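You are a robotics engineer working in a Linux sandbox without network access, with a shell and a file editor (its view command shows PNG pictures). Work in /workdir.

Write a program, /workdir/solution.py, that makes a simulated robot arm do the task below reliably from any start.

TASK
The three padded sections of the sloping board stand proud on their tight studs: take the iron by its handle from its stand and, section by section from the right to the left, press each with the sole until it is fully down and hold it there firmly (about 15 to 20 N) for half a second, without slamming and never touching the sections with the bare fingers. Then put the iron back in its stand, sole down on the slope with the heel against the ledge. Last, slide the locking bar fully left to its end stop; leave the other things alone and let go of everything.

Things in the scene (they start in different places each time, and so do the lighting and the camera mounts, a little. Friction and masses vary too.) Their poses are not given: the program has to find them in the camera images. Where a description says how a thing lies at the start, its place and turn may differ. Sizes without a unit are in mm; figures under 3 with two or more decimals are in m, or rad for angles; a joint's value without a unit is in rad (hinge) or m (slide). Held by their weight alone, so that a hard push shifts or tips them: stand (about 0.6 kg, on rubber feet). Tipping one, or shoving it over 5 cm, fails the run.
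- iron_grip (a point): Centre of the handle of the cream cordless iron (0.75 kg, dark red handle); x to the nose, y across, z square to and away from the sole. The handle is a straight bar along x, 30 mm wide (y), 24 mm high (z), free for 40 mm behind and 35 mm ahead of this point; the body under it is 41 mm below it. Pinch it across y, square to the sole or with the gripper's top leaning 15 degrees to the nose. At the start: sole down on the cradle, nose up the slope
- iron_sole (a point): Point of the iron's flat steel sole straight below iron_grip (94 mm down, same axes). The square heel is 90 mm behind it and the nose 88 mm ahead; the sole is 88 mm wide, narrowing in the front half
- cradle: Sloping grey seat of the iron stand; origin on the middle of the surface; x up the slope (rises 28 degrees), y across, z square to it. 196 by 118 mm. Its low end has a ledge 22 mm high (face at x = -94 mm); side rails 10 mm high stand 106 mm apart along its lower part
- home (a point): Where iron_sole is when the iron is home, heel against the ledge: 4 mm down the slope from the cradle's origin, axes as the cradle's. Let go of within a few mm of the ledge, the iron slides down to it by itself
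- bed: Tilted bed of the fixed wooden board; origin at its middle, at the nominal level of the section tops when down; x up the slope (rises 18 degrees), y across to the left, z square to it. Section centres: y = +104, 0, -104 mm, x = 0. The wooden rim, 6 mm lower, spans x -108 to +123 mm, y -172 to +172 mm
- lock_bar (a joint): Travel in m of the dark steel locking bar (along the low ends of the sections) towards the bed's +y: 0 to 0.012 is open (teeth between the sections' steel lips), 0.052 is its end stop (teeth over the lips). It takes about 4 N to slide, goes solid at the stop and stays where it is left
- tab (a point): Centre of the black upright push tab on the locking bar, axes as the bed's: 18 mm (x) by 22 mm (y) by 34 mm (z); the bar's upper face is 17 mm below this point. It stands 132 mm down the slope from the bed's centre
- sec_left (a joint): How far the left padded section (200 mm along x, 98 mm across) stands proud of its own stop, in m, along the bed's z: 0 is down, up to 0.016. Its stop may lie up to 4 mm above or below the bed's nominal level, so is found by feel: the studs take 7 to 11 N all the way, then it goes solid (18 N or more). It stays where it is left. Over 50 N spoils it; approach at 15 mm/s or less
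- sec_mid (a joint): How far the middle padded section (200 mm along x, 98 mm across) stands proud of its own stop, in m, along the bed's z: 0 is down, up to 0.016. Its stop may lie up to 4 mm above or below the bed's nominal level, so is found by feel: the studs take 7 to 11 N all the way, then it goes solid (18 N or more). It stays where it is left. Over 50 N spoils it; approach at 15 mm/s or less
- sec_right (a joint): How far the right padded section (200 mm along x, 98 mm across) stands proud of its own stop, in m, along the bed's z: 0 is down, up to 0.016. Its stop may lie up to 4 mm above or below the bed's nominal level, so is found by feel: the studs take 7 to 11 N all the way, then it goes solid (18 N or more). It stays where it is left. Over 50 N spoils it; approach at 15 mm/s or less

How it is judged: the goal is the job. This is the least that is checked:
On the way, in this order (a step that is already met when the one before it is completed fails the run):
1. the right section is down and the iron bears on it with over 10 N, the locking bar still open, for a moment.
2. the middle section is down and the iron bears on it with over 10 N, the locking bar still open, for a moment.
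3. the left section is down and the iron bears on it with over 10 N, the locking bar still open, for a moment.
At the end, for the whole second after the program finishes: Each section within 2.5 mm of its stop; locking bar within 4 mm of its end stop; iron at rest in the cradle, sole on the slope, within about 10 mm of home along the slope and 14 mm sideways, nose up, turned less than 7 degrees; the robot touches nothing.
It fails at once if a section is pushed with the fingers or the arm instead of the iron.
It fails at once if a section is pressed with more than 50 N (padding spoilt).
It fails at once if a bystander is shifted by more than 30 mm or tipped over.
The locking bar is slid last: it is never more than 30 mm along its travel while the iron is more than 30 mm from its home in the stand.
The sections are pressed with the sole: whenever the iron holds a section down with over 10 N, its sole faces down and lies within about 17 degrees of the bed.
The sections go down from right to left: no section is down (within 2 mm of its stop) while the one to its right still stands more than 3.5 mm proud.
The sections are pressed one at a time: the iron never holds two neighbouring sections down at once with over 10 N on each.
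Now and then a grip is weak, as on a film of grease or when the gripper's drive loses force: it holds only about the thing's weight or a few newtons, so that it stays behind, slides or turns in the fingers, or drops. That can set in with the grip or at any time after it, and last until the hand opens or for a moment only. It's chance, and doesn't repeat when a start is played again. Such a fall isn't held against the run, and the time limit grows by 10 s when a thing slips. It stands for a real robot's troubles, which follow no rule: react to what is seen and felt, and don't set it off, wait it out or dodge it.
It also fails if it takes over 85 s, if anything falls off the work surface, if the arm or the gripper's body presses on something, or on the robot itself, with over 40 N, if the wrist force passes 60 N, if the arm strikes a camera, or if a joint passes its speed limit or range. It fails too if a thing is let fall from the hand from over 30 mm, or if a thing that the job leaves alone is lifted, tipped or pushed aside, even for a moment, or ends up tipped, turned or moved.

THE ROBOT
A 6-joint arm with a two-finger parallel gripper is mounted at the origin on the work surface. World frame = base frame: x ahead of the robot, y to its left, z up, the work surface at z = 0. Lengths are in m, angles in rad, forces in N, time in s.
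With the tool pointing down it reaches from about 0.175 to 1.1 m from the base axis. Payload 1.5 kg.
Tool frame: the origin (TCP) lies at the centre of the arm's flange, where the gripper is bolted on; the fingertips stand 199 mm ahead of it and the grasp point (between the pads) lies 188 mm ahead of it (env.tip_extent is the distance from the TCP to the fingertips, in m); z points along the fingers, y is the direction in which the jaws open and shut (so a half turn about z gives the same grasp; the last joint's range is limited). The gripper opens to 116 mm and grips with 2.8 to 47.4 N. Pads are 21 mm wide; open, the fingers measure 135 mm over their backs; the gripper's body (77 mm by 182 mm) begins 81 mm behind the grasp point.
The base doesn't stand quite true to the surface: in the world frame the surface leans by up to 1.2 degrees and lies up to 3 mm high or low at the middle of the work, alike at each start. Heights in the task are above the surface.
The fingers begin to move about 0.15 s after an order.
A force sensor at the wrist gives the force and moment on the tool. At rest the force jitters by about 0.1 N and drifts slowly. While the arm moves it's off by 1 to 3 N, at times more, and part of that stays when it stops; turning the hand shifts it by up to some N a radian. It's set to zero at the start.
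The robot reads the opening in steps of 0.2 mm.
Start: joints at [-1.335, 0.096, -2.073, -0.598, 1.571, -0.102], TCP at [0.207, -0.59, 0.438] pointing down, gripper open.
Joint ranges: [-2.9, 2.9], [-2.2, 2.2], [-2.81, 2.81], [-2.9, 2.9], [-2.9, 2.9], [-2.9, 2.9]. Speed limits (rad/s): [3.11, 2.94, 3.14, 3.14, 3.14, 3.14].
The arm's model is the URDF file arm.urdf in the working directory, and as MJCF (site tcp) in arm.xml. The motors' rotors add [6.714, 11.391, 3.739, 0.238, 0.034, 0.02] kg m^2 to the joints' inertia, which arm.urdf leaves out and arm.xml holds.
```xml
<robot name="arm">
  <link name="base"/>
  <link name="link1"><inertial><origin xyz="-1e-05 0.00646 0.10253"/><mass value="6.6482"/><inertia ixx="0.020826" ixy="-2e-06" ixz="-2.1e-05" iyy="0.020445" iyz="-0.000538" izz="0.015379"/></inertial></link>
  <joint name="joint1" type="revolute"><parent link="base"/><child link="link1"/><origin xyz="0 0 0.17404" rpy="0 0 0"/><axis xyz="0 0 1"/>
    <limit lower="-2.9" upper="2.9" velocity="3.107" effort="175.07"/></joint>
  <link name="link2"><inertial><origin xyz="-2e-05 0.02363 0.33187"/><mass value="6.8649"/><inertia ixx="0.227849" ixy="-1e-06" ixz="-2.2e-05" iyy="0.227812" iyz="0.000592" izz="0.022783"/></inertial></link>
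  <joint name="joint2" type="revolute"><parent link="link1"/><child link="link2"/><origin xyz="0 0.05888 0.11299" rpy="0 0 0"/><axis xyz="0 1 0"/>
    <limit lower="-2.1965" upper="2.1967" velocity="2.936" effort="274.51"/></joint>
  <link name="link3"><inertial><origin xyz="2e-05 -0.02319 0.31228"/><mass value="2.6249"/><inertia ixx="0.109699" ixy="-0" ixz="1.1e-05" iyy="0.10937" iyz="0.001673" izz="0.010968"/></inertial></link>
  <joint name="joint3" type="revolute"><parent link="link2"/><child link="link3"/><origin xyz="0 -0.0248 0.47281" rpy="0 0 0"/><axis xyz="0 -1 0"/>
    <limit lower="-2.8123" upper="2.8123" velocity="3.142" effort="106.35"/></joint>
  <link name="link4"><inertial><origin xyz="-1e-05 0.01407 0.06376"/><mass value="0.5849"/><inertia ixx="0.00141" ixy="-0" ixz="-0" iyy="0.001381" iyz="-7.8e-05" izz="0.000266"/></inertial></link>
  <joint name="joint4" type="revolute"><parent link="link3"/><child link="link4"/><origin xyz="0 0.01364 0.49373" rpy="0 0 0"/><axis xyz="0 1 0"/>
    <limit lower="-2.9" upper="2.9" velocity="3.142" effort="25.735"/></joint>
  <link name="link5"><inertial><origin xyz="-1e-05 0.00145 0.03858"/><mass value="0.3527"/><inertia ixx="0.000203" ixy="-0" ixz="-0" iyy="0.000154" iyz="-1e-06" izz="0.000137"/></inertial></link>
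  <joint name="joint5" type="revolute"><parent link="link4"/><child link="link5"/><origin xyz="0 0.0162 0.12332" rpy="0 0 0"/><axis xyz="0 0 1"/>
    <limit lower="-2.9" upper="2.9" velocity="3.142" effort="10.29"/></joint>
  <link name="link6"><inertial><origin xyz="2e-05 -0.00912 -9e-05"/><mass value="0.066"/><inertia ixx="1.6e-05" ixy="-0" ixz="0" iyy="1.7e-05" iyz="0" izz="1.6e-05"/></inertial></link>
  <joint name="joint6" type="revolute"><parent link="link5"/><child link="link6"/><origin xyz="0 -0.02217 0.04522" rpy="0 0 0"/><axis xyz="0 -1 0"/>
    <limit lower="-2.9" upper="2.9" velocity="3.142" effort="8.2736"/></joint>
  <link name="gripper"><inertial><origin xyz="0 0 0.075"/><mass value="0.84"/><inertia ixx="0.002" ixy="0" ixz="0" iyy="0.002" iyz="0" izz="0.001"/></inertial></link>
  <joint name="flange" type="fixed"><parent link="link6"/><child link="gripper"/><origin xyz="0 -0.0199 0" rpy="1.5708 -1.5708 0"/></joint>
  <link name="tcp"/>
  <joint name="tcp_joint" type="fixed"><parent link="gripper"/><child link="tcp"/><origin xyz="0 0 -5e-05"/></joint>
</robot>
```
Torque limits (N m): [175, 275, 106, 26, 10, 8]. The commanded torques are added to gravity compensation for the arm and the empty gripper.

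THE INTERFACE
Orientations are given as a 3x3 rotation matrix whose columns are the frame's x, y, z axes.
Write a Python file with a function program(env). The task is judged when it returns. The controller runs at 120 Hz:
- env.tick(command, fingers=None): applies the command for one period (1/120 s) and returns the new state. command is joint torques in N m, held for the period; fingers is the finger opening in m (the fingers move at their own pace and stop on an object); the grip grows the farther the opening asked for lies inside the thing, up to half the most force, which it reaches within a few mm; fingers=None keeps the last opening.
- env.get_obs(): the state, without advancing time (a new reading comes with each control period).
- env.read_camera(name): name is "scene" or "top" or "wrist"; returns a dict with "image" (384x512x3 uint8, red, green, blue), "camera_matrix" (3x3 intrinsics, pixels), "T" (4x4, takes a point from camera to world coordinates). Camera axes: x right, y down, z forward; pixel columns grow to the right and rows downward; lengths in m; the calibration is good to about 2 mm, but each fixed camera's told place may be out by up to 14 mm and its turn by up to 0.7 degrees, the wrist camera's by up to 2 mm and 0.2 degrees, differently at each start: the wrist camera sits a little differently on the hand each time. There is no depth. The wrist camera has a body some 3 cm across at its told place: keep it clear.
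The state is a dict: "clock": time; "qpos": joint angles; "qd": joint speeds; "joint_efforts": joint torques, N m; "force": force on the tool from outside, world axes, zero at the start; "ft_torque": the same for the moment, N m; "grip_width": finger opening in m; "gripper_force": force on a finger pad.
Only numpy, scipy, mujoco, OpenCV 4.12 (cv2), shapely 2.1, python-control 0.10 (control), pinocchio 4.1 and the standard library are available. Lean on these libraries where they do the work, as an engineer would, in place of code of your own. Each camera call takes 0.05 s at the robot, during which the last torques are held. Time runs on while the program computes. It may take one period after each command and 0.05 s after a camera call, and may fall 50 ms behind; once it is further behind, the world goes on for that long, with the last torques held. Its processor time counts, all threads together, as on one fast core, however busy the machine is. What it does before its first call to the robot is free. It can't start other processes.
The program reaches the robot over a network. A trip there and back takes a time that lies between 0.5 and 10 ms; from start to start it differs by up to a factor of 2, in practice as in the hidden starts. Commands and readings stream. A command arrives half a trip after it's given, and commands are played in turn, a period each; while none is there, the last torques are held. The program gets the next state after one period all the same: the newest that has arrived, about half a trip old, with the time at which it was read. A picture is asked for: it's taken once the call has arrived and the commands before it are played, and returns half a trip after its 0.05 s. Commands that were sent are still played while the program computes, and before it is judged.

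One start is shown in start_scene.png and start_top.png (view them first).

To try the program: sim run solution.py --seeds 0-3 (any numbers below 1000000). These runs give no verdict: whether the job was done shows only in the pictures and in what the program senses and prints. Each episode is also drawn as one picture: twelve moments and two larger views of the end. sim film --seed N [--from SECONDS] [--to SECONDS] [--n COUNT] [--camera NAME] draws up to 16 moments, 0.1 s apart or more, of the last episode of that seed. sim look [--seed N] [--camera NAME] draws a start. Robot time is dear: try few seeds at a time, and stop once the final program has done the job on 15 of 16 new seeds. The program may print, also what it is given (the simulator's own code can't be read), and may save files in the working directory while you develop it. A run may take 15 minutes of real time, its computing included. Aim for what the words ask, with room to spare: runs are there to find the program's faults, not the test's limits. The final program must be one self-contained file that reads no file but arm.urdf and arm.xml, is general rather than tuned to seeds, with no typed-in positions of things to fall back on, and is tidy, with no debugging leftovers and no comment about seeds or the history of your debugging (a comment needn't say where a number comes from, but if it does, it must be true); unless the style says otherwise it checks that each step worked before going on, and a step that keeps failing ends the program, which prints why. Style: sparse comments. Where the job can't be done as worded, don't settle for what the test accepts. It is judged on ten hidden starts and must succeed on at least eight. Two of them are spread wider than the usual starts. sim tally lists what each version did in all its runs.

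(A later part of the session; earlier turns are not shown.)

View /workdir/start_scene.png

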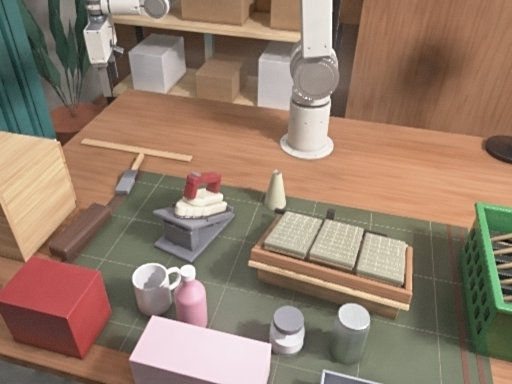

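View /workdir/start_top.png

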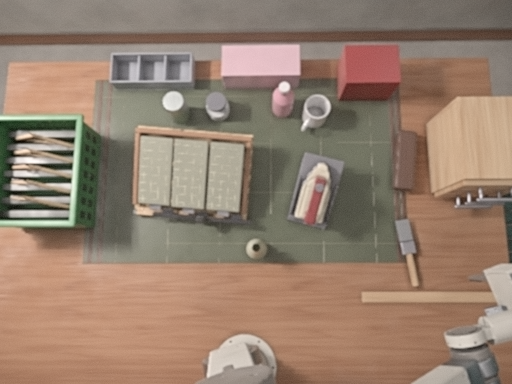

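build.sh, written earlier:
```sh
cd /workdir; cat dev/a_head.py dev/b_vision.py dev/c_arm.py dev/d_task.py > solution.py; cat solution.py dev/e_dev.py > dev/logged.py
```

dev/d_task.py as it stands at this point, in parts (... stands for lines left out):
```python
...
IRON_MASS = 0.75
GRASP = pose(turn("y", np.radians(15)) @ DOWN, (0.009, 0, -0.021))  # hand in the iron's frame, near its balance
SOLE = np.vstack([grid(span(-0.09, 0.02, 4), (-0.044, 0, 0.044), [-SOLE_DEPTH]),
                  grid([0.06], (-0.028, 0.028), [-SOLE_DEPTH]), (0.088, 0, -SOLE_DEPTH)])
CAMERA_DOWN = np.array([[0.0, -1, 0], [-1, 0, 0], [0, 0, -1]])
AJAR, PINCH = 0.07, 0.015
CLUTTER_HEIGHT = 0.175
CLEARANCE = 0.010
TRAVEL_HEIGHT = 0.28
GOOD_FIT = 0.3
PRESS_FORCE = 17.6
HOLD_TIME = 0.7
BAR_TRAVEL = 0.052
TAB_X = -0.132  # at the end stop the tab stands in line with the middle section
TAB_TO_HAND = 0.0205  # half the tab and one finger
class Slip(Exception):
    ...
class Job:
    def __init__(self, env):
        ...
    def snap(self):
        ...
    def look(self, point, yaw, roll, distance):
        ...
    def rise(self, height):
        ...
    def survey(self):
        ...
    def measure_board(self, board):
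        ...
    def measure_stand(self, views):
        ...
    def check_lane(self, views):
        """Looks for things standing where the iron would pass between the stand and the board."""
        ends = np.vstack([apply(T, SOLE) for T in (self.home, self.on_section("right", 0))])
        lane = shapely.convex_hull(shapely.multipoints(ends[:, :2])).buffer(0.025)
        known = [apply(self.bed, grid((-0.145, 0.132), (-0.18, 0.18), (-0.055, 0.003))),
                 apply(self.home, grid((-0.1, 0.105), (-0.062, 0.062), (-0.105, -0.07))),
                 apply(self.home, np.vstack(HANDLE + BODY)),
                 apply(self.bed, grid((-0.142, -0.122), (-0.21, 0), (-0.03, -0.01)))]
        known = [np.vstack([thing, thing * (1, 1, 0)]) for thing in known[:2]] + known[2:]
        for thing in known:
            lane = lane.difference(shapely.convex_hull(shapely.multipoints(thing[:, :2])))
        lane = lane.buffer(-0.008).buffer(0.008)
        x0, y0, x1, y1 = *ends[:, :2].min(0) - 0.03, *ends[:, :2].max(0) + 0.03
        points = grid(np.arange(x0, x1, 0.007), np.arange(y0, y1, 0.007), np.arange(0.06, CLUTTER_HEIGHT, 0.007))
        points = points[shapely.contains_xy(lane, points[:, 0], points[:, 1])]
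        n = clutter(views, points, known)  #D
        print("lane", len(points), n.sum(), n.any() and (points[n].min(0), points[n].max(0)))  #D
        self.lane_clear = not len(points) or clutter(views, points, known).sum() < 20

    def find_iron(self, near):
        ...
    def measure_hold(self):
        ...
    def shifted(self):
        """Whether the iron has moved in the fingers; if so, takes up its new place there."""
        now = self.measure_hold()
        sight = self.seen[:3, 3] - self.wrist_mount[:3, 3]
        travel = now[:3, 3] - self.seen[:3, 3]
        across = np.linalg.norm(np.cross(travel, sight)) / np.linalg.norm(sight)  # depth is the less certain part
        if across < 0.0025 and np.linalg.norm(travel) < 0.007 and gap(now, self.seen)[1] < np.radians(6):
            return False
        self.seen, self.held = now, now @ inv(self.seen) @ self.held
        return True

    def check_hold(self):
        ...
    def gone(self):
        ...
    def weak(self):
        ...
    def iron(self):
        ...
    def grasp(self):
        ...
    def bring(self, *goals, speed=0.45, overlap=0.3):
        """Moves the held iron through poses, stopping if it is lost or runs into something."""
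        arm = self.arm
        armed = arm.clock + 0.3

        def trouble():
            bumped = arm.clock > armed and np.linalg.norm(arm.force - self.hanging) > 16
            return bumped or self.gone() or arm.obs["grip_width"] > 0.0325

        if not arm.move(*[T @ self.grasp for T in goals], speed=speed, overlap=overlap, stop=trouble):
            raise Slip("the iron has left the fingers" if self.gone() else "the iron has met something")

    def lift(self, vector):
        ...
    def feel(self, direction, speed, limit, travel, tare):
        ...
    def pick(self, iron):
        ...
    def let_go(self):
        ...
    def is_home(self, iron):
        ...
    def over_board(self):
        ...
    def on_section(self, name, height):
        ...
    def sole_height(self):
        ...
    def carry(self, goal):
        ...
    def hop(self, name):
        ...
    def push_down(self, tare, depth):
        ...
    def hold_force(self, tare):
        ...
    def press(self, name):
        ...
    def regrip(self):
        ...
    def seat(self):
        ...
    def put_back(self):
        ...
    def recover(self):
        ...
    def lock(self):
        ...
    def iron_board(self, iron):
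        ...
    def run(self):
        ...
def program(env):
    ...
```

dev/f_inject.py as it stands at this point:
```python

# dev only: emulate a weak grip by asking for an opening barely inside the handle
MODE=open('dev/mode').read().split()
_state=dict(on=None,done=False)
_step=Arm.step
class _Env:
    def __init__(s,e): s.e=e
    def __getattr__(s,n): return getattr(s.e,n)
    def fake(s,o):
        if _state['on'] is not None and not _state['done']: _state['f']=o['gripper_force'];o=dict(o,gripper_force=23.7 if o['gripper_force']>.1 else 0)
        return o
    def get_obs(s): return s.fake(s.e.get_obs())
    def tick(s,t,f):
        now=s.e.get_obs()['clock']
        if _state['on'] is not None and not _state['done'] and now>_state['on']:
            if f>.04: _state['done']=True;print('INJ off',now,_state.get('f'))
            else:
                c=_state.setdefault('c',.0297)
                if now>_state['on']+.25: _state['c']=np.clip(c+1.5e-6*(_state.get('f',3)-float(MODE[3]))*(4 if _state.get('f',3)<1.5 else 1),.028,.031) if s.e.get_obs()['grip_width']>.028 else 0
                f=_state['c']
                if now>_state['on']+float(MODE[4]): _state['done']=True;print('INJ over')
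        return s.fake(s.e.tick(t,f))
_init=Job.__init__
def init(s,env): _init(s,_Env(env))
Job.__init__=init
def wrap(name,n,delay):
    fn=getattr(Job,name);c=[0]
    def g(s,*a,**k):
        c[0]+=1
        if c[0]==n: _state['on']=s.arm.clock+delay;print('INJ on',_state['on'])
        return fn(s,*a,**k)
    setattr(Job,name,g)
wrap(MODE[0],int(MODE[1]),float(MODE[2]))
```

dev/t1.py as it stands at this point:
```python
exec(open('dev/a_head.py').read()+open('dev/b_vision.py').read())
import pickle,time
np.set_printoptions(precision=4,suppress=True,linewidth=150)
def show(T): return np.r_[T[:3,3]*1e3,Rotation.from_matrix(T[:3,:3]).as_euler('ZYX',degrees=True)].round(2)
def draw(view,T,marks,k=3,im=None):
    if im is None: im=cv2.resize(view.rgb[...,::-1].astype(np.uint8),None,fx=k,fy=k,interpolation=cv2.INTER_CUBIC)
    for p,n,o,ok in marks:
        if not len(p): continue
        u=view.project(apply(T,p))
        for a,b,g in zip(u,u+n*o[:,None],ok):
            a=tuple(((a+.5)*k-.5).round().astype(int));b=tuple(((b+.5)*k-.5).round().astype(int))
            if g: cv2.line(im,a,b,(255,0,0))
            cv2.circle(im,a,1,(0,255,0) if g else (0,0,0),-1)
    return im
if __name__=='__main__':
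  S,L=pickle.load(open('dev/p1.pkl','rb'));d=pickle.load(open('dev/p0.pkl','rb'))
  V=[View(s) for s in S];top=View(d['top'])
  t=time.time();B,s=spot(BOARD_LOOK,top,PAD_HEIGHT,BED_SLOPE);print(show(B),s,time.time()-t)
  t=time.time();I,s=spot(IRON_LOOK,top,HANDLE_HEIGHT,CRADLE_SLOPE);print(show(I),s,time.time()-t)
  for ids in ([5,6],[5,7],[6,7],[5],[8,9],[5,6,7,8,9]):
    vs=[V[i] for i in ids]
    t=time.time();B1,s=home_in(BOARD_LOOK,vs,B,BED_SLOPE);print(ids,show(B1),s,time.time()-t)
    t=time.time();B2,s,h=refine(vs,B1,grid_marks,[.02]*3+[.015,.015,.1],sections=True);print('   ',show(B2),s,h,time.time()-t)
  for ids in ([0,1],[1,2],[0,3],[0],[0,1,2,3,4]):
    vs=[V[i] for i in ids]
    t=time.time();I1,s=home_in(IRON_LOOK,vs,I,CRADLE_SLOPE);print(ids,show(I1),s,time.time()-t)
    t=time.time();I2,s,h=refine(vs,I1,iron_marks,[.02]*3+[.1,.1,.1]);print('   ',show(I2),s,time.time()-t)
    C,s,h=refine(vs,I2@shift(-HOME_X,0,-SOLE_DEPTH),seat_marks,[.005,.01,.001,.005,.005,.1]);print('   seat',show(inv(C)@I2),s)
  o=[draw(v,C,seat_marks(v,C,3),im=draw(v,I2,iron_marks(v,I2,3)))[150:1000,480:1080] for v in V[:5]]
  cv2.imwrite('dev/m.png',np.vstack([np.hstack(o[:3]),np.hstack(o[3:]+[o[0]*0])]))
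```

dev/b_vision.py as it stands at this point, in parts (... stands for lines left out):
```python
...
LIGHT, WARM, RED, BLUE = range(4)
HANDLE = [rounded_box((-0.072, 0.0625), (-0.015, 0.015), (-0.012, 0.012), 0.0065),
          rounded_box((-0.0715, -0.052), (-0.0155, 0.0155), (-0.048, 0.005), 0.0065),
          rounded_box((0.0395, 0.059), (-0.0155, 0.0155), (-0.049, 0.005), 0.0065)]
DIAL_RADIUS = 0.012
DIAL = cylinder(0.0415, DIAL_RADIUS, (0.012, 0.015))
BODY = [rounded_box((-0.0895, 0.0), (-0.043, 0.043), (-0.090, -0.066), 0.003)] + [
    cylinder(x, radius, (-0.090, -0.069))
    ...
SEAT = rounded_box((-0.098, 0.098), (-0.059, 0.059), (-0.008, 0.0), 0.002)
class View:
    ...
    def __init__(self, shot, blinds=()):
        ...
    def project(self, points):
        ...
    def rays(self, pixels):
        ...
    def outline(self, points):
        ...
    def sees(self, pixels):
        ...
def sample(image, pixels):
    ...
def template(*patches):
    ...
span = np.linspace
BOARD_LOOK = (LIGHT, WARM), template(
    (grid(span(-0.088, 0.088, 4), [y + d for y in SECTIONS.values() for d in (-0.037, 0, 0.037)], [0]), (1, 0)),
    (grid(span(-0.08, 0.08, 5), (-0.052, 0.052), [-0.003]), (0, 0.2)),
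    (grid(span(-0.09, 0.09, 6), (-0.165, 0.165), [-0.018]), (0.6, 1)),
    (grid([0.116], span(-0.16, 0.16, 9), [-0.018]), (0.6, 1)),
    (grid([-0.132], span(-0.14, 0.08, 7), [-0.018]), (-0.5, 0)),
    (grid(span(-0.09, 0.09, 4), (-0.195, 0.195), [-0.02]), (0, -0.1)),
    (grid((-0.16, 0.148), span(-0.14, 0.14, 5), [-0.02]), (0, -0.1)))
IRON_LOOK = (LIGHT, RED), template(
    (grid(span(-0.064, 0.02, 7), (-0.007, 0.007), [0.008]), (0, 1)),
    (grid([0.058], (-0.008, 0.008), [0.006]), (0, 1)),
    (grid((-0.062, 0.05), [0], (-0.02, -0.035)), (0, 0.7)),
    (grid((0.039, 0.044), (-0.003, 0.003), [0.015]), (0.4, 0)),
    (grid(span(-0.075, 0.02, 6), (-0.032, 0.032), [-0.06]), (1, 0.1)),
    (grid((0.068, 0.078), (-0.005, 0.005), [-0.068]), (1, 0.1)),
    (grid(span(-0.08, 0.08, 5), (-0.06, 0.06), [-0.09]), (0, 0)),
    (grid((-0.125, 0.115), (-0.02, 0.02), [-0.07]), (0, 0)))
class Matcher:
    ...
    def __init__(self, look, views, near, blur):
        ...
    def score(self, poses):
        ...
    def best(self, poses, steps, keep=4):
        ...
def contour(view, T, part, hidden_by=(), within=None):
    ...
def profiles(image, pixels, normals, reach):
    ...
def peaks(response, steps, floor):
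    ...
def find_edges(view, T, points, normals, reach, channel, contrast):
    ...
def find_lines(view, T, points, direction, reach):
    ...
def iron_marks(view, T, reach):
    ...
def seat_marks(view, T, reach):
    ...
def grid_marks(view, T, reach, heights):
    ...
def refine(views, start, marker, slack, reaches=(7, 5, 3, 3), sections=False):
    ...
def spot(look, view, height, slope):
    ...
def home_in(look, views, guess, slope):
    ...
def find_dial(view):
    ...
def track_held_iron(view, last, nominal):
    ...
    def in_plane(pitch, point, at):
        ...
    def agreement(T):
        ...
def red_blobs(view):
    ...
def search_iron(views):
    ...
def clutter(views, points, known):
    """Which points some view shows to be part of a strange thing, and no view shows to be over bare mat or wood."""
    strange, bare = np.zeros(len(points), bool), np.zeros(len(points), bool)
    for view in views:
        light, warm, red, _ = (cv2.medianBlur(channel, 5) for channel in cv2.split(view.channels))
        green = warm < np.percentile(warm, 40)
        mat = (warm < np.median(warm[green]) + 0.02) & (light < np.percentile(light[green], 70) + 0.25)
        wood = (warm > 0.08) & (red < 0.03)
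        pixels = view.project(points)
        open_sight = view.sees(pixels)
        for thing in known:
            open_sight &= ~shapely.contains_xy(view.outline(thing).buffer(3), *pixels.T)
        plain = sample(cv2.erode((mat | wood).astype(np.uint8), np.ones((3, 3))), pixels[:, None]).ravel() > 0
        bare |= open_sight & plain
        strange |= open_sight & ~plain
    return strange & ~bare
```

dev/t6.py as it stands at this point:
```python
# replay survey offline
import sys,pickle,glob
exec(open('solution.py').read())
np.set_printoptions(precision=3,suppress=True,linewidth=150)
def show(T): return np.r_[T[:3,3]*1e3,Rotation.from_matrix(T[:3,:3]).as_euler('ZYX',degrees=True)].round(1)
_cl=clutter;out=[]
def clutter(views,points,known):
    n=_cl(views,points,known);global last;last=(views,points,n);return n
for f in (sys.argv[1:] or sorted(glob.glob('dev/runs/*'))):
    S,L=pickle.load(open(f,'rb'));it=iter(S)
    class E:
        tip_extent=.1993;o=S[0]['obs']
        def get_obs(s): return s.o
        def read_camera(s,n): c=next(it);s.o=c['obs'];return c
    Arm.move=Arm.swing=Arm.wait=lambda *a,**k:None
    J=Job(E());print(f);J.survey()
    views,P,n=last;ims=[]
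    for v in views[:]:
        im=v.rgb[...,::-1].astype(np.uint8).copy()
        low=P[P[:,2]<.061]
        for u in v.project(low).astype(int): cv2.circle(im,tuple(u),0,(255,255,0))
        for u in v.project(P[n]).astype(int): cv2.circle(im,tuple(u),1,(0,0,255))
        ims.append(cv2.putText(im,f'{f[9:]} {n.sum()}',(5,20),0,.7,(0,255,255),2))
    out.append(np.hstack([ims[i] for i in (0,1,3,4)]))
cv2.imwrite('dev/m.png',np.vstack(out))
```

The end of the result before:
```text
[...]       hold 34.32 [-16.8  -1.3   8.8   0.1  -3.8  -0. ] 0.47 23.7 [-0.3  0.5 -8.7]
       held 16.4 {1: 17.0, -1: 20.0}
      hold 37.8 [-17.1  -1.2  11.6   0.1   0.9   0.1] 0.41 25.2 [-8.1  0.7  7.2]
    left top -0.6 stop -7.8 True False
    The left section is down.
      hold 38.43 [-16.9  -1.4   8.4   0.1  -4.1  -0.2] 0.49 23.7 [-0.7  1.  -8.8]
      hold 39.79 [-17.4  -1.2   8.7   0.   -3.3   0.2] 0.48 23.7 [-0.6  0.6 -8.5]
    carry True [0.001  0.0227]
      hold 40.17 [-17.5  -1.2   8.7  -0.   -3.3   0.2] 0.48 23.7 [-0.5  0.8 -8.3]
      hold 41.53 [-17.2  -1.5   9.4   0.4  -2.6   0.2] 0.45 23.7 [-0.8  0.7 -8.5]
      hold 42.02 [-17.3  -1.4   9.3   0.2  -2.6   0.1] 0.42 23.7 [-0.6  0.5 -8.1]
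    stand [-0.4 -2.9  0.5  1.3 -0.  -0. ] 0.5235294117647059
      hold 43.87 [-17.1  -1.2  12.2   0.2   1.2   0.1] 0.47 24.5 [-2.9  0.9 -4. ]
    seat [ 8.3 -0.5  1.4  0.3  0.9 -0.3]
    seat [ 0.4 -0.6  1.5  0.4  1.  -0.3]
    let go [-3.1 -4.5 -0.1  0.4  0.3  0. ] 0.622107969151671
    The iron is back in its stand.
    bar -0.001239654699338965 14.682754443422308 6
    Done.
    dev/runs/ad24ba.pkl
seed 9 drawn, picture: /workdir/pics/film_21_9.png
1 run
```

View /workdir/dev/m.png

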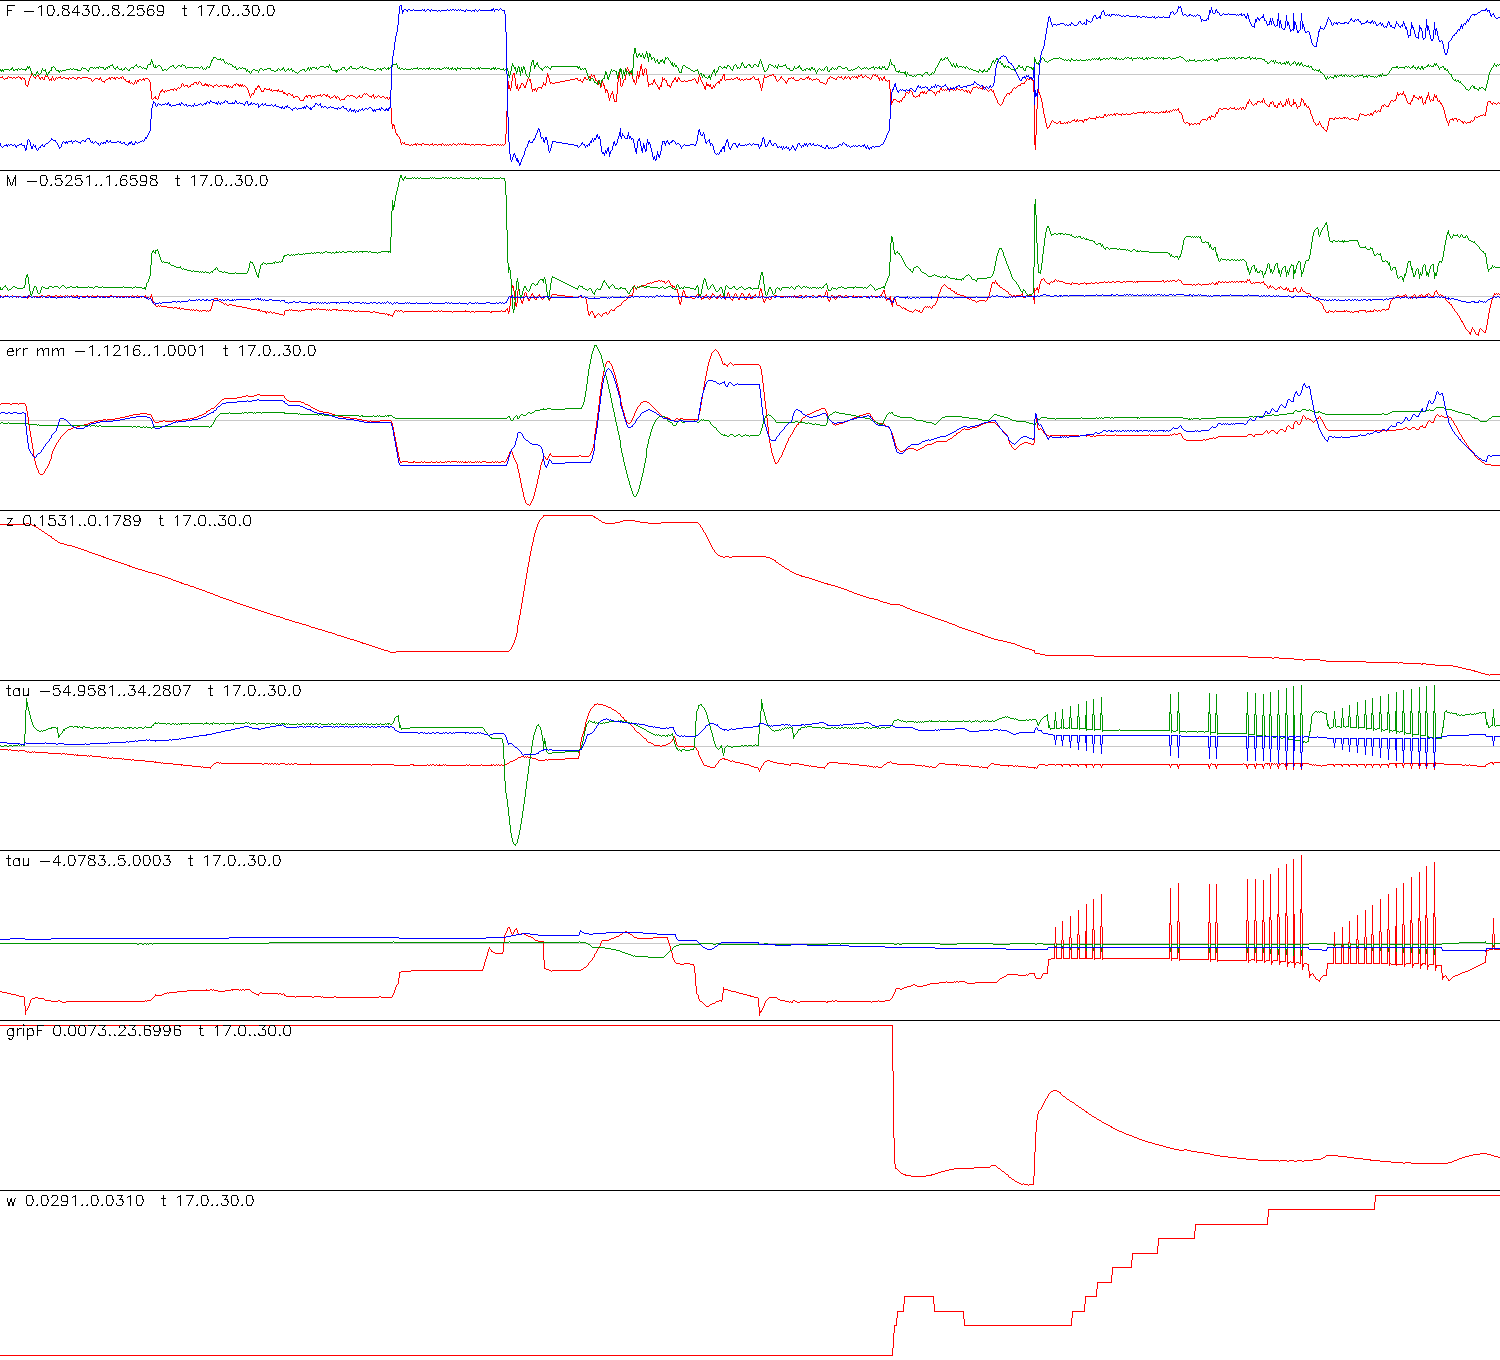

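```bash
cd /workdir; export OMP_NUM_THREADS=1; python - <<'E'
s=open('dev/d_task.py').read()
s=s.replace("        armed = arm.clock + 0.3\n","        armed, width = arm.clock + 0.3, arm.obs[\"grip_width\"]\n").replace('arm.obs["grip_width"] > 0.0325','arm.obs["grip_width"] > width + 0.003')
open('dev/d_task.py','w').write(s)
E
sh dev/build.sh; sed -i "s/c=_state.setdefault('c',.0297)/c=_state.setdefault('c',float(MODE[5]))/" dev/f_inject.py; cat dev/logged.py dev/f_inject.py > dev/inj.py; echo "bring 3 0.25 1.0 99 0.02995" > dev/mode; sim run dev/inj.py --seeds 11; sim film --seed 11 --from 10.5 --to 13.5 --n 12 --camera scene
```

```text
seed 11: ran (56.36 s, 0.67 s of it while the program computed)
  peaks (forces smoothed over 0.04 s; joint_speed as a share of its limit): {'wrist_N': 15.71, 'joint_speed': 0.55}
  printed:
    spot [572.2  63.3  97.  -18.9 -18.    0. ] 0.7630455453901167 [ 383.3 -370.6  150.   -13.   -28.    -0. ] 0.7422669532346673
    bed 0.8055224875286263 [-0.8  2.5  0.1 -0.1  0.1 -0.5] [587.8  61.1  96.9 -19.2 -17.9  -0.5] 0.9807692307692307 [ 0.0003  0.0034 -0.0036]
    iron [] [ 394.3 -369.   151.9  -12.4  -27.8   -0.5] [ 393.7 -368.5  152.5  -13.9  -27.9    0.2] 0.6169844020797227
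    stand [ 0.6 -1.2  0.2 -0.1  0.  -0. ] 0.6512605042016807
    lane 16643 0 False
      hold 10.06 [-0.5 -0.9 -1.3 -0.4 -0.2 -0.5] 0.66 23.7 [-0.6  0.9  0.1]
      hold 10.59 [-0.4 -1.  -0.9 -0.3  0.4 -0.2] 0.65 23.7 [ 0.4  0.3 -8.3]
    carry True [0.0258 0.0142]
      hold 11.11 [-0.2 -1.3 -0.8  0.1  0.4 -0.1] 0.62 23.7 [ 0.3 -0.  -7.6]
    INJ on 11.3583
      hold 12.76 [-1.4 -0.3 -4.9  0.  -7.  -0. ] 0.1 0 [ 0.5 -0.1 -0.2]
    Slip at 13 s: the iron is not in the fingers.
      hold 13.02 [ 0.3 -0.4 -4.6  0.  -8.  -0. ] 0.11 0 [ 0.5 -0.  -0.1]
    INJ off 13.0167 0.0
    let go [0. 0. 0. 0. 0. 0.] 0.0
    found [ 472.1 -177.4   96.2  -17.4   -0.4   -0.3] 0.8
      hold 20.09 [-2.5 -0.6 -2.8 -0.4 -1.9 -0.6] 0.64 23.7 [1.3 0.2 1. ]
      hold 20.63 [-2.6 -0.7 -3.1 -0.4 -2.2 -0.4] 0.66 23.7 [ 0.6 -0.3 -8.4]
    carry False [0.1729 0.1039]
      hold 21.74 [-3.3 -0.6 -3.6 -0.4 -2.  -0. ] 0.58 23.7 [ 0.4 -0.1 -8.1]
      hold 22.82 [-3.8 -0.5 -4.4 -0.4 -1.8 -0.9] 0.55 23.7 [ 0.5  0.2 -8.1]
       held 16.9 {1: 23.0, -1: 23.0}
      hold 27.42 [-2.6 -0.8 -1.2 -0.4 -0.2 -0.4] 0.52 23.7 [-6.6  2.   7.3]
    right top 0.3 stop -8.1 True False
    The right section is down.
      hold 28.02 [-0.8 -1.2  1.1 -0.   1.  -0.4] 0.56 23.7 [ 0.2 -0.1 -8.3]
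      hold 29.01 [-3.8 -0.3 -2.8 -0.3 -0.6 -0.4] 0.54 23.7 [ 0.7 -0.2 -8. ]
       held 17.1 {1: 14.0, -1: 20.0}
      hold 32.88 [-3.8 -0.5 -2.9 -0.4 -0.9 -0.6] 0.54 23.7 [-7.2  1.7  8. ]
    middle top 3.4 stop -8.1 True False
    The middle section is down.
      hold 33.41 [-2.6 -0.9 -0.8 -0.1 -0.  -0.5] 0.55 23.7 [ 0.2 -0.3 -8.4]
      hold 34.4 [-2.3 -1.4 -1.1 -0.   0.  -0.6] 0.55 23.7 [ 0.1  0.  -7.9]
       held 16.6 {1: 14.0, -1: 20.0}
      hold 38.17 [-3.8 -0.4 -2.8 -0.4 -0.9 -0.7] 0.49 23.7 [-6.4  1.9  6.9]
    left top -3.6 stop -14.2 True False
    The left section is down.
      hold 38.73 [-2.6 -0.9 -0.6 -0.1 -0.  -0.5] 0.48 23.7 [ 0.5 -0.6 -8.4]
      hold 40.08 [-0.4 -1.3  1.8  0.1  1.4 -0.4] 0.58 23.7 [ 0.2 -0.  -7.8]
    carry True [0.0078 0.0095]
      hold 40.46 [-1.  -1.2  0.9 -0.   1.  -0.4] 0.6 23.7 [-0.1  0.1 -8.3]
      hold 42.12 [-2.7 -0.9 -2.4 -0.1 -0.6  0.1] 0.62 23.7 [ 0.1  0.2 -7.8]
      hold 42.49 [-0.7 -1.3  0.8  0.2  0.9  0.1] 0.63 23.7 [ 0.5 -0.1 -7.7]
    stand [-0.6 -1.4 -0.1  0.6  0.  -0. ] 0.6451612903225806
      hold 44.42 [-2.5 -0.5 -1.4 -0.3 -0.2  0.1] 0.67 23.7 [-1.8  0.7 -5.5]
    seat [ 6.5 -0.4 -0.5  0.1 -0.1 -0.1]
    seat [ 0.2 -0.  -0.5  0.2 -0.1  0.1]
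    let go [-0.7 -0.6 -0.1  0.2 -0.1 -0. ] 0.5985221674876847
    The iron is back in its stand.
    bar -0.0016504445381701031 15.520635954377038 6
    Done.
    dev/runs/e98eb2.pkl
seed 11 drawn, picture: /workdir/pics/film_22_11.png
1 run
picture: /workdir/pics/part_1_11.png
```

View /workdir/pics/part_1_11.png

View /workdir/pics/film_22_11.png

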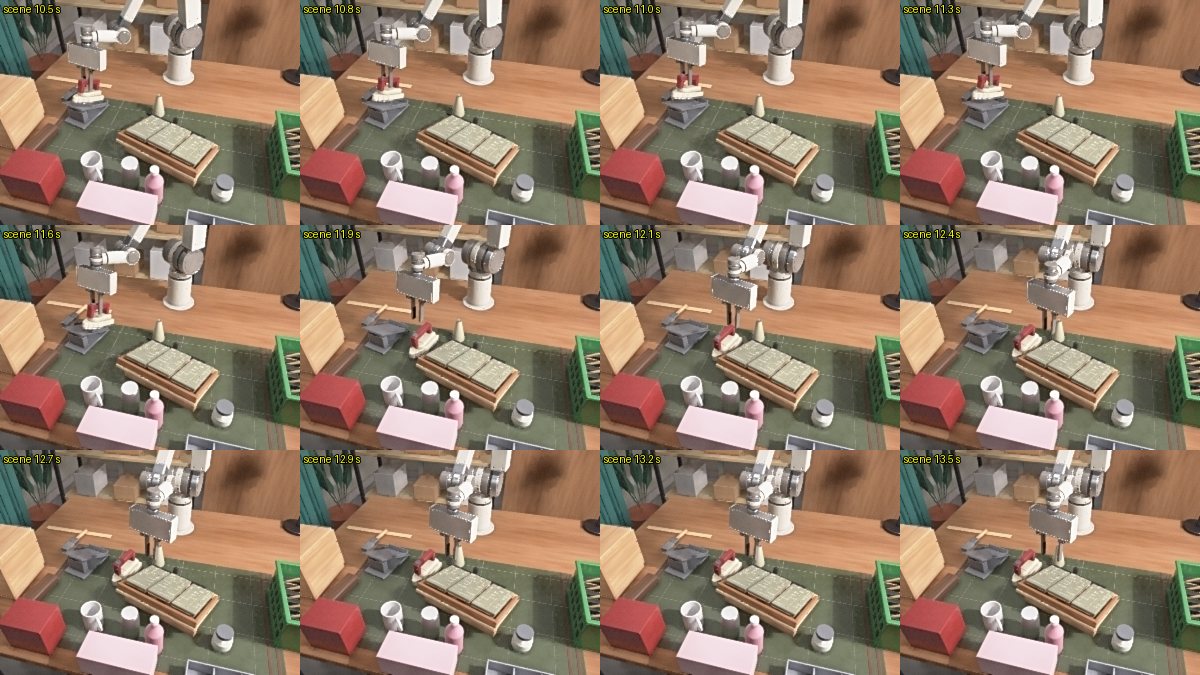

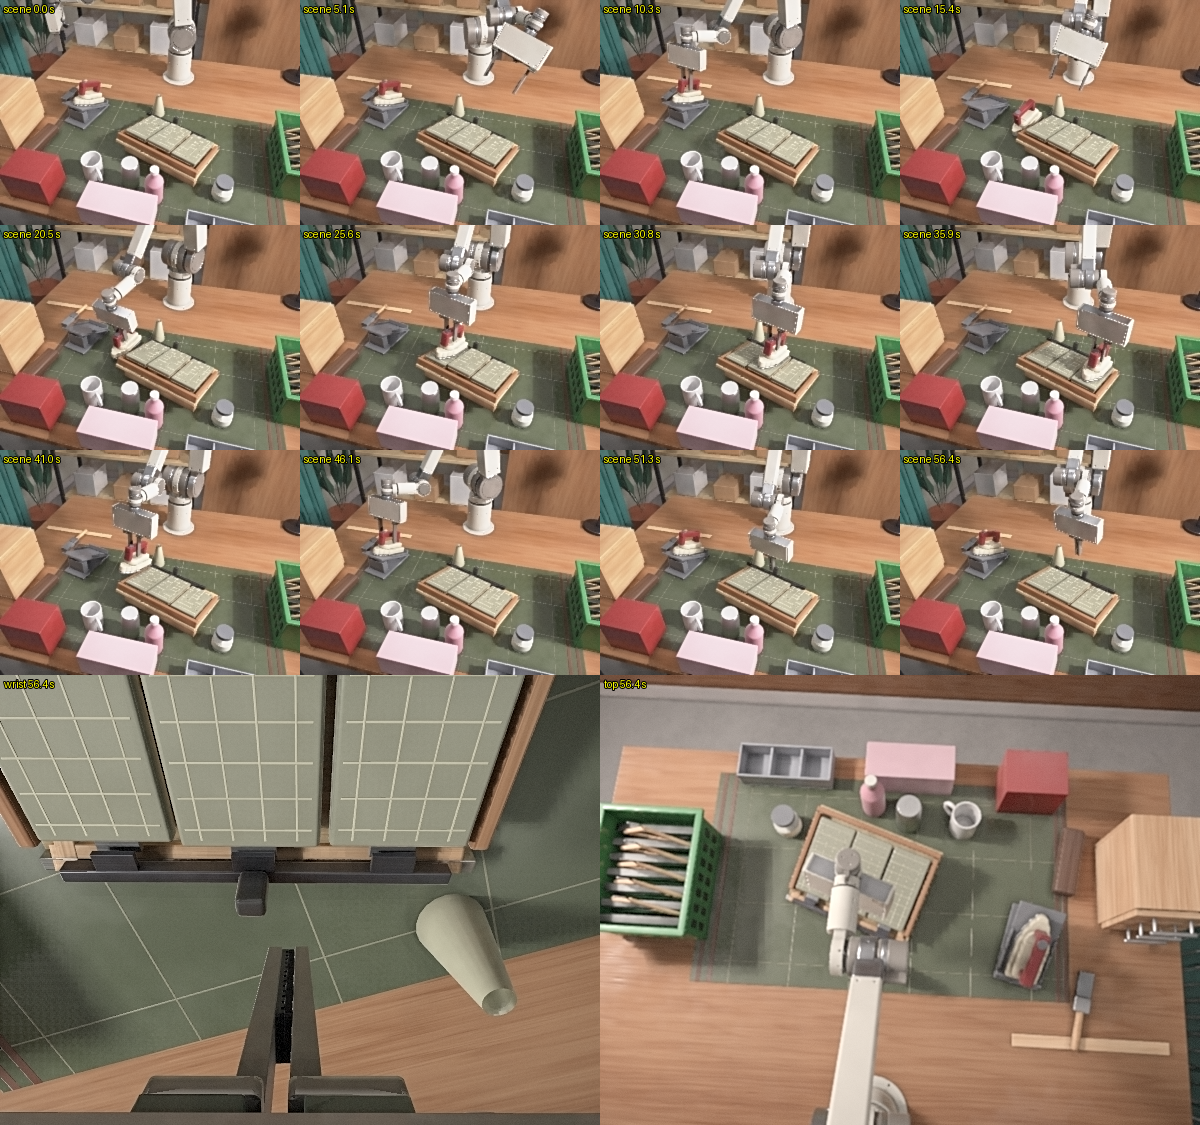

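```bash
cd /workdir; export OMP_NUM_THREADS=1; sed -i 's/np.linalg.norm(travel) < 0.007/np.linalg.norm(travel) < 0.009/' dev/d_task.py; sh dev/build.sh; cat dev/logged.py > dev/drops.py; cat >> dev/drops.py <<'E'

_st=dict(t=None)
_step=Arm.step
def step(s,*a,**k):
    keep=s.opening
    if _st['t'] is not None and _st['t']<s.clock<_st['t']+.25 and keep<.03: s.opening=.0304
    _step(s,*a,**k);s.opening=keep
Arm.step=step
_bring=Job.bring
def bring(s,*g,**k):
    d=gap(g[-1],s.iron)
    if _st.get('arm') and np.linalg.norm((g[-1]-s.iron)[:2,3])>.1:
        dur=max(1.875*d[0]/.45,np.sqrt(d[0]/.18));u=rng.uniform(.1,.85);_st['t']=s.arm.clock+u*dur-.15;_st['arm']=False;print('DROP at share',round(u,2),round(_st['t'],1))
    _bring(s,*g,**k)
Job.bring=bring
rng=np.random.default_rng()
def run(s):
    iron=s.survey();n=0
    while s.arm.clock<66:
        n+=1
        try:
            s.pick(iron);_st['arm']=n%2==1
            s.carry(s.on_section('right',max(s.tops.values())+CLEARANCE));_st['arm']=True
            s.put_back();print('no drop?');return
        except Slip as e: print('SLIP',e)
        for i in range(5):
            try:
                iron=s.recover()
                if s.held is not None or not s.is_home(iron):
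                    if s.held is None: s.pick(iron)
                    iron=s.put_back()
                if iron is not None: break
            except Slip as e: print('SLIP2',e)
Job.run=run
E
sim run dev/drops.py --seeds 12-14 | grep -v "  hold\|seat\|stand\|let go"
```

```text
seed 12: ran (17.92 s, 0.76 s of it while the program computed)
  peaks (forces smoothed over 0.04 s; joint_speed as a share of its limit): {'wrist_N': 10.05, 'joint_speed': 0.55}
  printed:
    spot [541.3 190.2  97.    6.8 -18.   -0. ] 0.7887205038179249 [ 622.3 -172.5  150.   -14.7  -28.     0. ] 0.8000110840775447
    bed 0.7756708872582101 [ 3.   0.7 -2.9  0.4  0.3 -0.1] [542.8 184.   95.    7.5 -17.7  -0.2] 0.967948717948718 [ 0.0007 -0.0017  0.0008]
    iron [] [ 624.9 -182.7  145.3  -13.6  -27.8   -0.3] [ 625.9 -182.   145.8  -14.3  -27.8   -0. ] 0.6335078534031413
    lane 11730 30 (array([ 0.5546, -0.1856,  0.06  ]), array([ 0.7436, -0.0106,  0.172 ]))
    carry False [0.1532 0.1077]
    DROP at share 0.47 11.7
    SLIP the iron has left the fingers
    found [ 552.6 -133.6   18.1   69.2    2.9  109.7] 0.42513368983957217
    Stopped: the iron has fallen on its side.
    dev/runs/0c7add.pkl
seed 13: ran (75.44 s, 2.58 s of it while the program computed)
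  peaks (forces smoothed over 0.04 s; joint_speed as a share of its limit): {'wrist_N': 31.9, 'joint_speed': 0.55}
  printed:
    spot [561.1 155.4  97.    6.2 -18.    0. ] 0.7387132249345798 [ 619.1 -153.3  150.   -16.2  -28.    -0. ] 0.8173201407168269
    bed 0.7662752128659513 [ 3.   0.9 -2.1 -0.   0.2 -0.1] [548.3 143.8  97.7   6.5 -17.8  -0.1] 0.9519230769230769 [ 0.001  -0.0041  0.003 ]
    iron [] [ 604.6 -164.1  146.9  -16.7  -27.8   -0.2] [ 604.7 -163.5  147.7  -16.4  -27.9   -0.3] 0.5162393162393163
    lane 7072 19 (array([ 0.538 , -0.1561,  0.06  ]), array([ 0.594 , -0.0931,  0.172 ]))
    carry True [0.0796 0.    ]
    DROP at share 0.36 11.1
    SLIP the iron has left the fingers
    found [563.7 -33.7 109.6   4.5  -5.3 -30.9] 0.694331983805668
    carry False [0.182 0.141]
    carry True [0.079 0.   ]
    carry True [0.     0.0649]
    DROP at share 0.31 33.5
    SLIP the iron has moved in the fingers
    carry True [0.     0.0136]
    carry True [0.0794 0.    ]
    DROP at share 0.24 46.3
    SLIP the iron has left the fingers
    found [514.1 -60.4 112.3  30.9  -5.5 -21.7] 0.6686507936507936
    SLIP2 the iron has moved in the fingers
    carry False [0.1858 0.1407]
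    carry True [0.079 0.   ]
    carry True [0.     0.0649]
    DROP at share 0.6 69.5
    SLIP the iron has left the fingers
    found [ 453.8 -157.5   48.8  -14.7  -73.4  176.3] 0.5350877192982456
    Stopped: the iron has fallen on its side.
    dev/runs/ab636e.pkl
seed 14: ran (20.3 s, 1.05 s of it while the program computed)
  peaks (forces smoothed over 0.04 s; joint_speed as a share of its limit): {'wrist_N': 9.49, 'joint_speed': 0.54}
  printed:
    spot [599.3 181.1  97.   -8.2 -18.    0. ] 0.7463178292404532 [ 546.4 -299.9  150.     0.3  -28.     0. ] 0.7377789447646448
    bed 0.7748510094073611 [-0.9  1.1 -0.6 -0.5  0.1 -0.6] [602.9 167.4  94.9  -8.2 -17.9  -0.4] 0.967948717948718 [ 0.0017  0.0022 -0.0039]
    iron [] [ 544.5 -311.   150.6    1.1  -27.8   -0.4] [ 545.7 -311.3  148.     0.6  -27.8   -0.2] 0.49310344827586206
    lane 17680 70 (array([ 0.6628, -0.2448,  0.109 ]), array([ 0.6908, -0.0278,  0.172 ]))
    carry False [0.1506 0.1061]
    DROP at share 0.19 11.6
    SLIP the iron has left the fingers
    found [540.4 -55.4  34.4 133.8 -13.5  95.3] 0.17777777777777778
    found [ 552.6  -61.    16.7  -51.5    0.7 -112.1] 0.36855036855036855
    Stopped: the iron has fallen on its side.
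    dev/runs/df6de2.pkl
seed 12 drawn, picture: /workdir/pics/film_25_12.png
seed 13 drawn, picture: /workdir/pics/film_25_13.png
seed 14 drawn, picture: /workdir/pics/film_25_14.png
3 run
```

```bash
cd /workdir; export OMP_NUM_THREADS=1; python - <<'E'
s=open('dev/b_vision.py').read()
s=s.replace("np.zeros(len(points), bool), np.zeros(len(points), bool)","np.zeros(len(points), int), np.zeros(len(points), bool)").replace("strange |= open_sight","strange += open_sight").replace("return strange & ~bare","return strange * ~bare")
s=s.replace("Which points some view shows to be part of a strange thing, and no view shows to be over bare mat or wood.","How many views show a strange thing at each point; 0 where any view shows bare mat or wood behind it.")
open('dev/b_vision.py','w').write(s)
s=open('dev/d_task.py').read()
s=s.replace('''print("lane", len(points), n.sum(), n.any() and (points[n].min(0), points[n].max(0)))''','''print("lane", len(points), (n > 0).sum(), (n > 1).sum(), (n > 2).sum(), (n > 1).any() and (points[n > 1].min(0), points[n > 1].max(0)))''')
open('dev/d_task.py','w').write(s)
E
sh dev/build.sh; sed -i 's/n=_cl(views,points,known);global last;last=(views,points,n)/n=_cl(views,points,known);global last;last=(views,points,n>0)/' dev/t6.py; python dev/t6.py dev/runs/*.pkl dev/old/{df851f,e4753c,d0c268}.pkl | grep "lane\|pkl"; python dev/t6.py dev/runs/{0c7add,df6de2,ab636e}.pkl >/dev/null
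```

View /workdir/dev/m.png

```text
dev/runs/0c7add.pkl
lane 11730 30 18 1 (array([ 0.555, -0.179,  0.06 ]), array([ 0.744, -0.011,  0.172]))
dev/runs/192c3e.pkl
lane 6154 0 0 0 False
dev/runs/19c8f6.pkl
lane 8466 16 15 0 (array([ 0.407, -0.125,  0.095]), array([ 0.624, -0.034,  0.172]))
dev/runs/4219ee.pkl
lane 7803 0 0 0 False
dev/runs/8de91f.pkl
lane 18190 92 81 67 (array([ 0.371, -0.096,  0.06 ]), array([ 0.385, -0.047,  0.172]))
dev/runs/9c6158.pkl
lane 6171 0 0 0 False
dev/runs/ab636e.pkl
lane 7072 19 8 1 (array([ 0.538, -0.156,  0.088]), array([ 0.538, -0.142,  0.137]))
dev/runs/ad24ba.pkl
lane 9741 2 2 2 (array([ 0.678, -0.085,  0.172]), array([ 0.678, -0.078,  0.172]))
dev/runs/df6de2.pkl
lane 17680 70 64 58 (array([ 0.663, -0.245,  0.137]), array([ 0.691, -0.028,  0.172]))
dev/runs/e98eb2.pkl
lane 16643 0 0 0 False
dev/old/df851f.pkl
lane 16116 492 439 116 (array([ 0.575, -0.19 ,  0.095]), array([0.666, 0.027, 0.172]))
dev/old/e4753c.pkl
lane 18139 925 868 792 (array([ 0.568, -0.138,  0.06 ]), array([0.708, 0.009, 0.172]))
dev/old/d0c268.pkl
lane 6817 17 0 0 False
```

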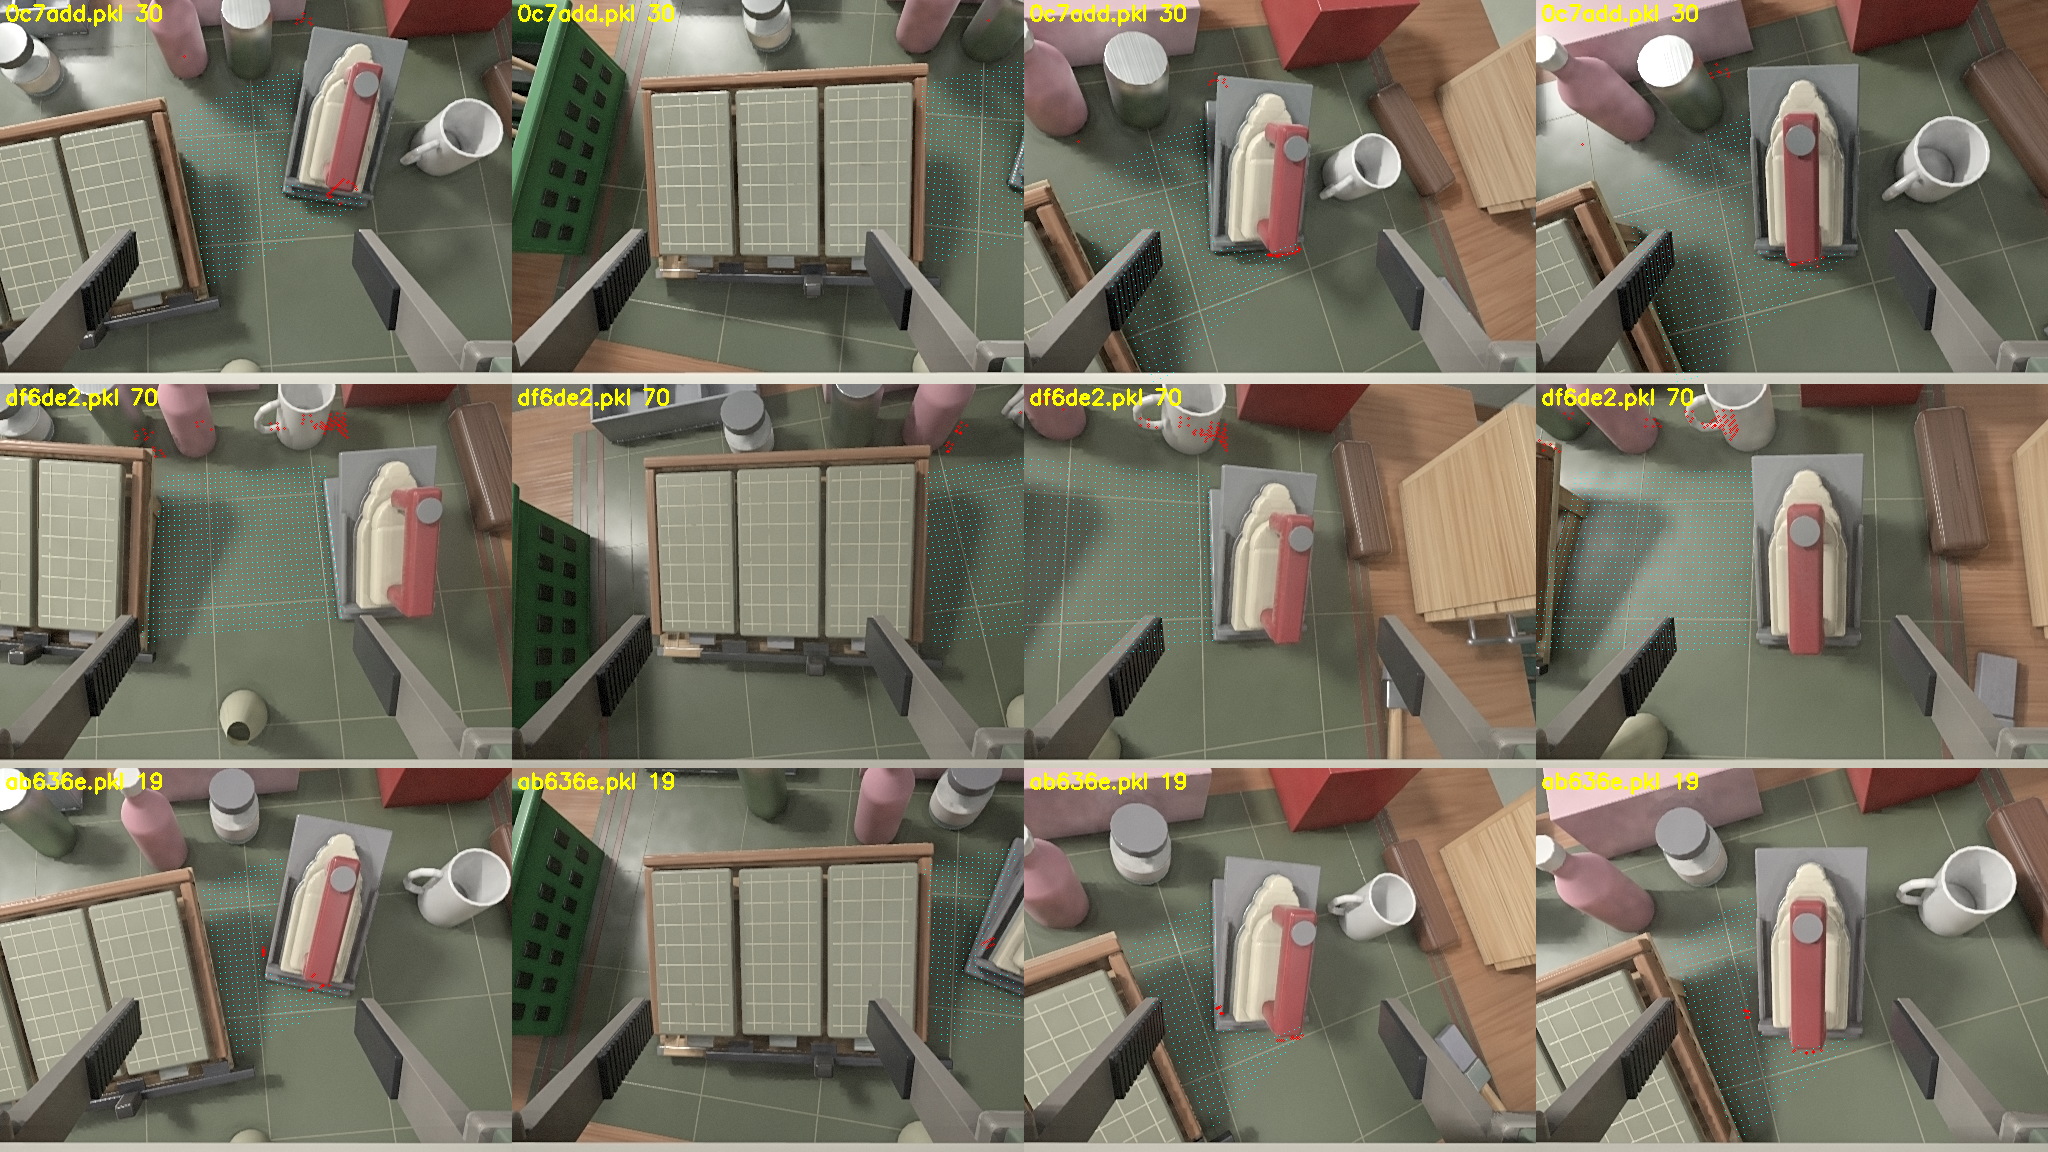

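```bash
cd /workdir; export OMP_NUM_THREADS=1; python - <<'E'
import pickle
exec(open('solution.py').read())
def tri(f,obs):
    S=pickle.load(open(f,'rb'))[0];S=[S[i] for i in (3,4,2,6)]
    A=np.zeros((3,3));b=np.zeros(3)
    for i,u,v in obs:
        V=View(S[i]);r=V.rays([[u%512,v%384]])[0];P=np.eye(3)-np.outer(r,r);A+=P;b+=P@V.T[:3,3]
    return np.linalg.solve(A,b).round(3)
print('can',tri('dev/runs/0c7add.pkl',[(2,1136,59),(3,1665,61)]))
print('bottle',tri('dev/runs/ab636e.pkl',[(2,1024,800),(3,1549,810),(0,128,772)][1:]))
print('jar',tri('dev/runs/ab636e.pkl',[(2,1136,830),(3,1681,835),(0,231,792)]))
print('cone',tri('dev/old/e4753c.pkl',[(0,196*1.127,(1662-1363)*1.127),(0,196*1.127+.01,(1662-1363)*1.127+1)]))
S=pickle.load(open('dev/runs/8de91f.pkl','rb'))[0]
print('cone',tri('dev/runs/8de91f.pkl',[(0,156*1.127,238*1.127),(3,(1379-1363)*1.127,186*1.127)]))
E
```

```text
can [ 0.798 -0.077  0.117]
bottle [0.846 0.057 0.11 ]
jar [ 0.819 -0.068  0.07 ]
cone [ 0.489 -0.135  0.505]
cone [ 0.364 -0.056  0.118]
```

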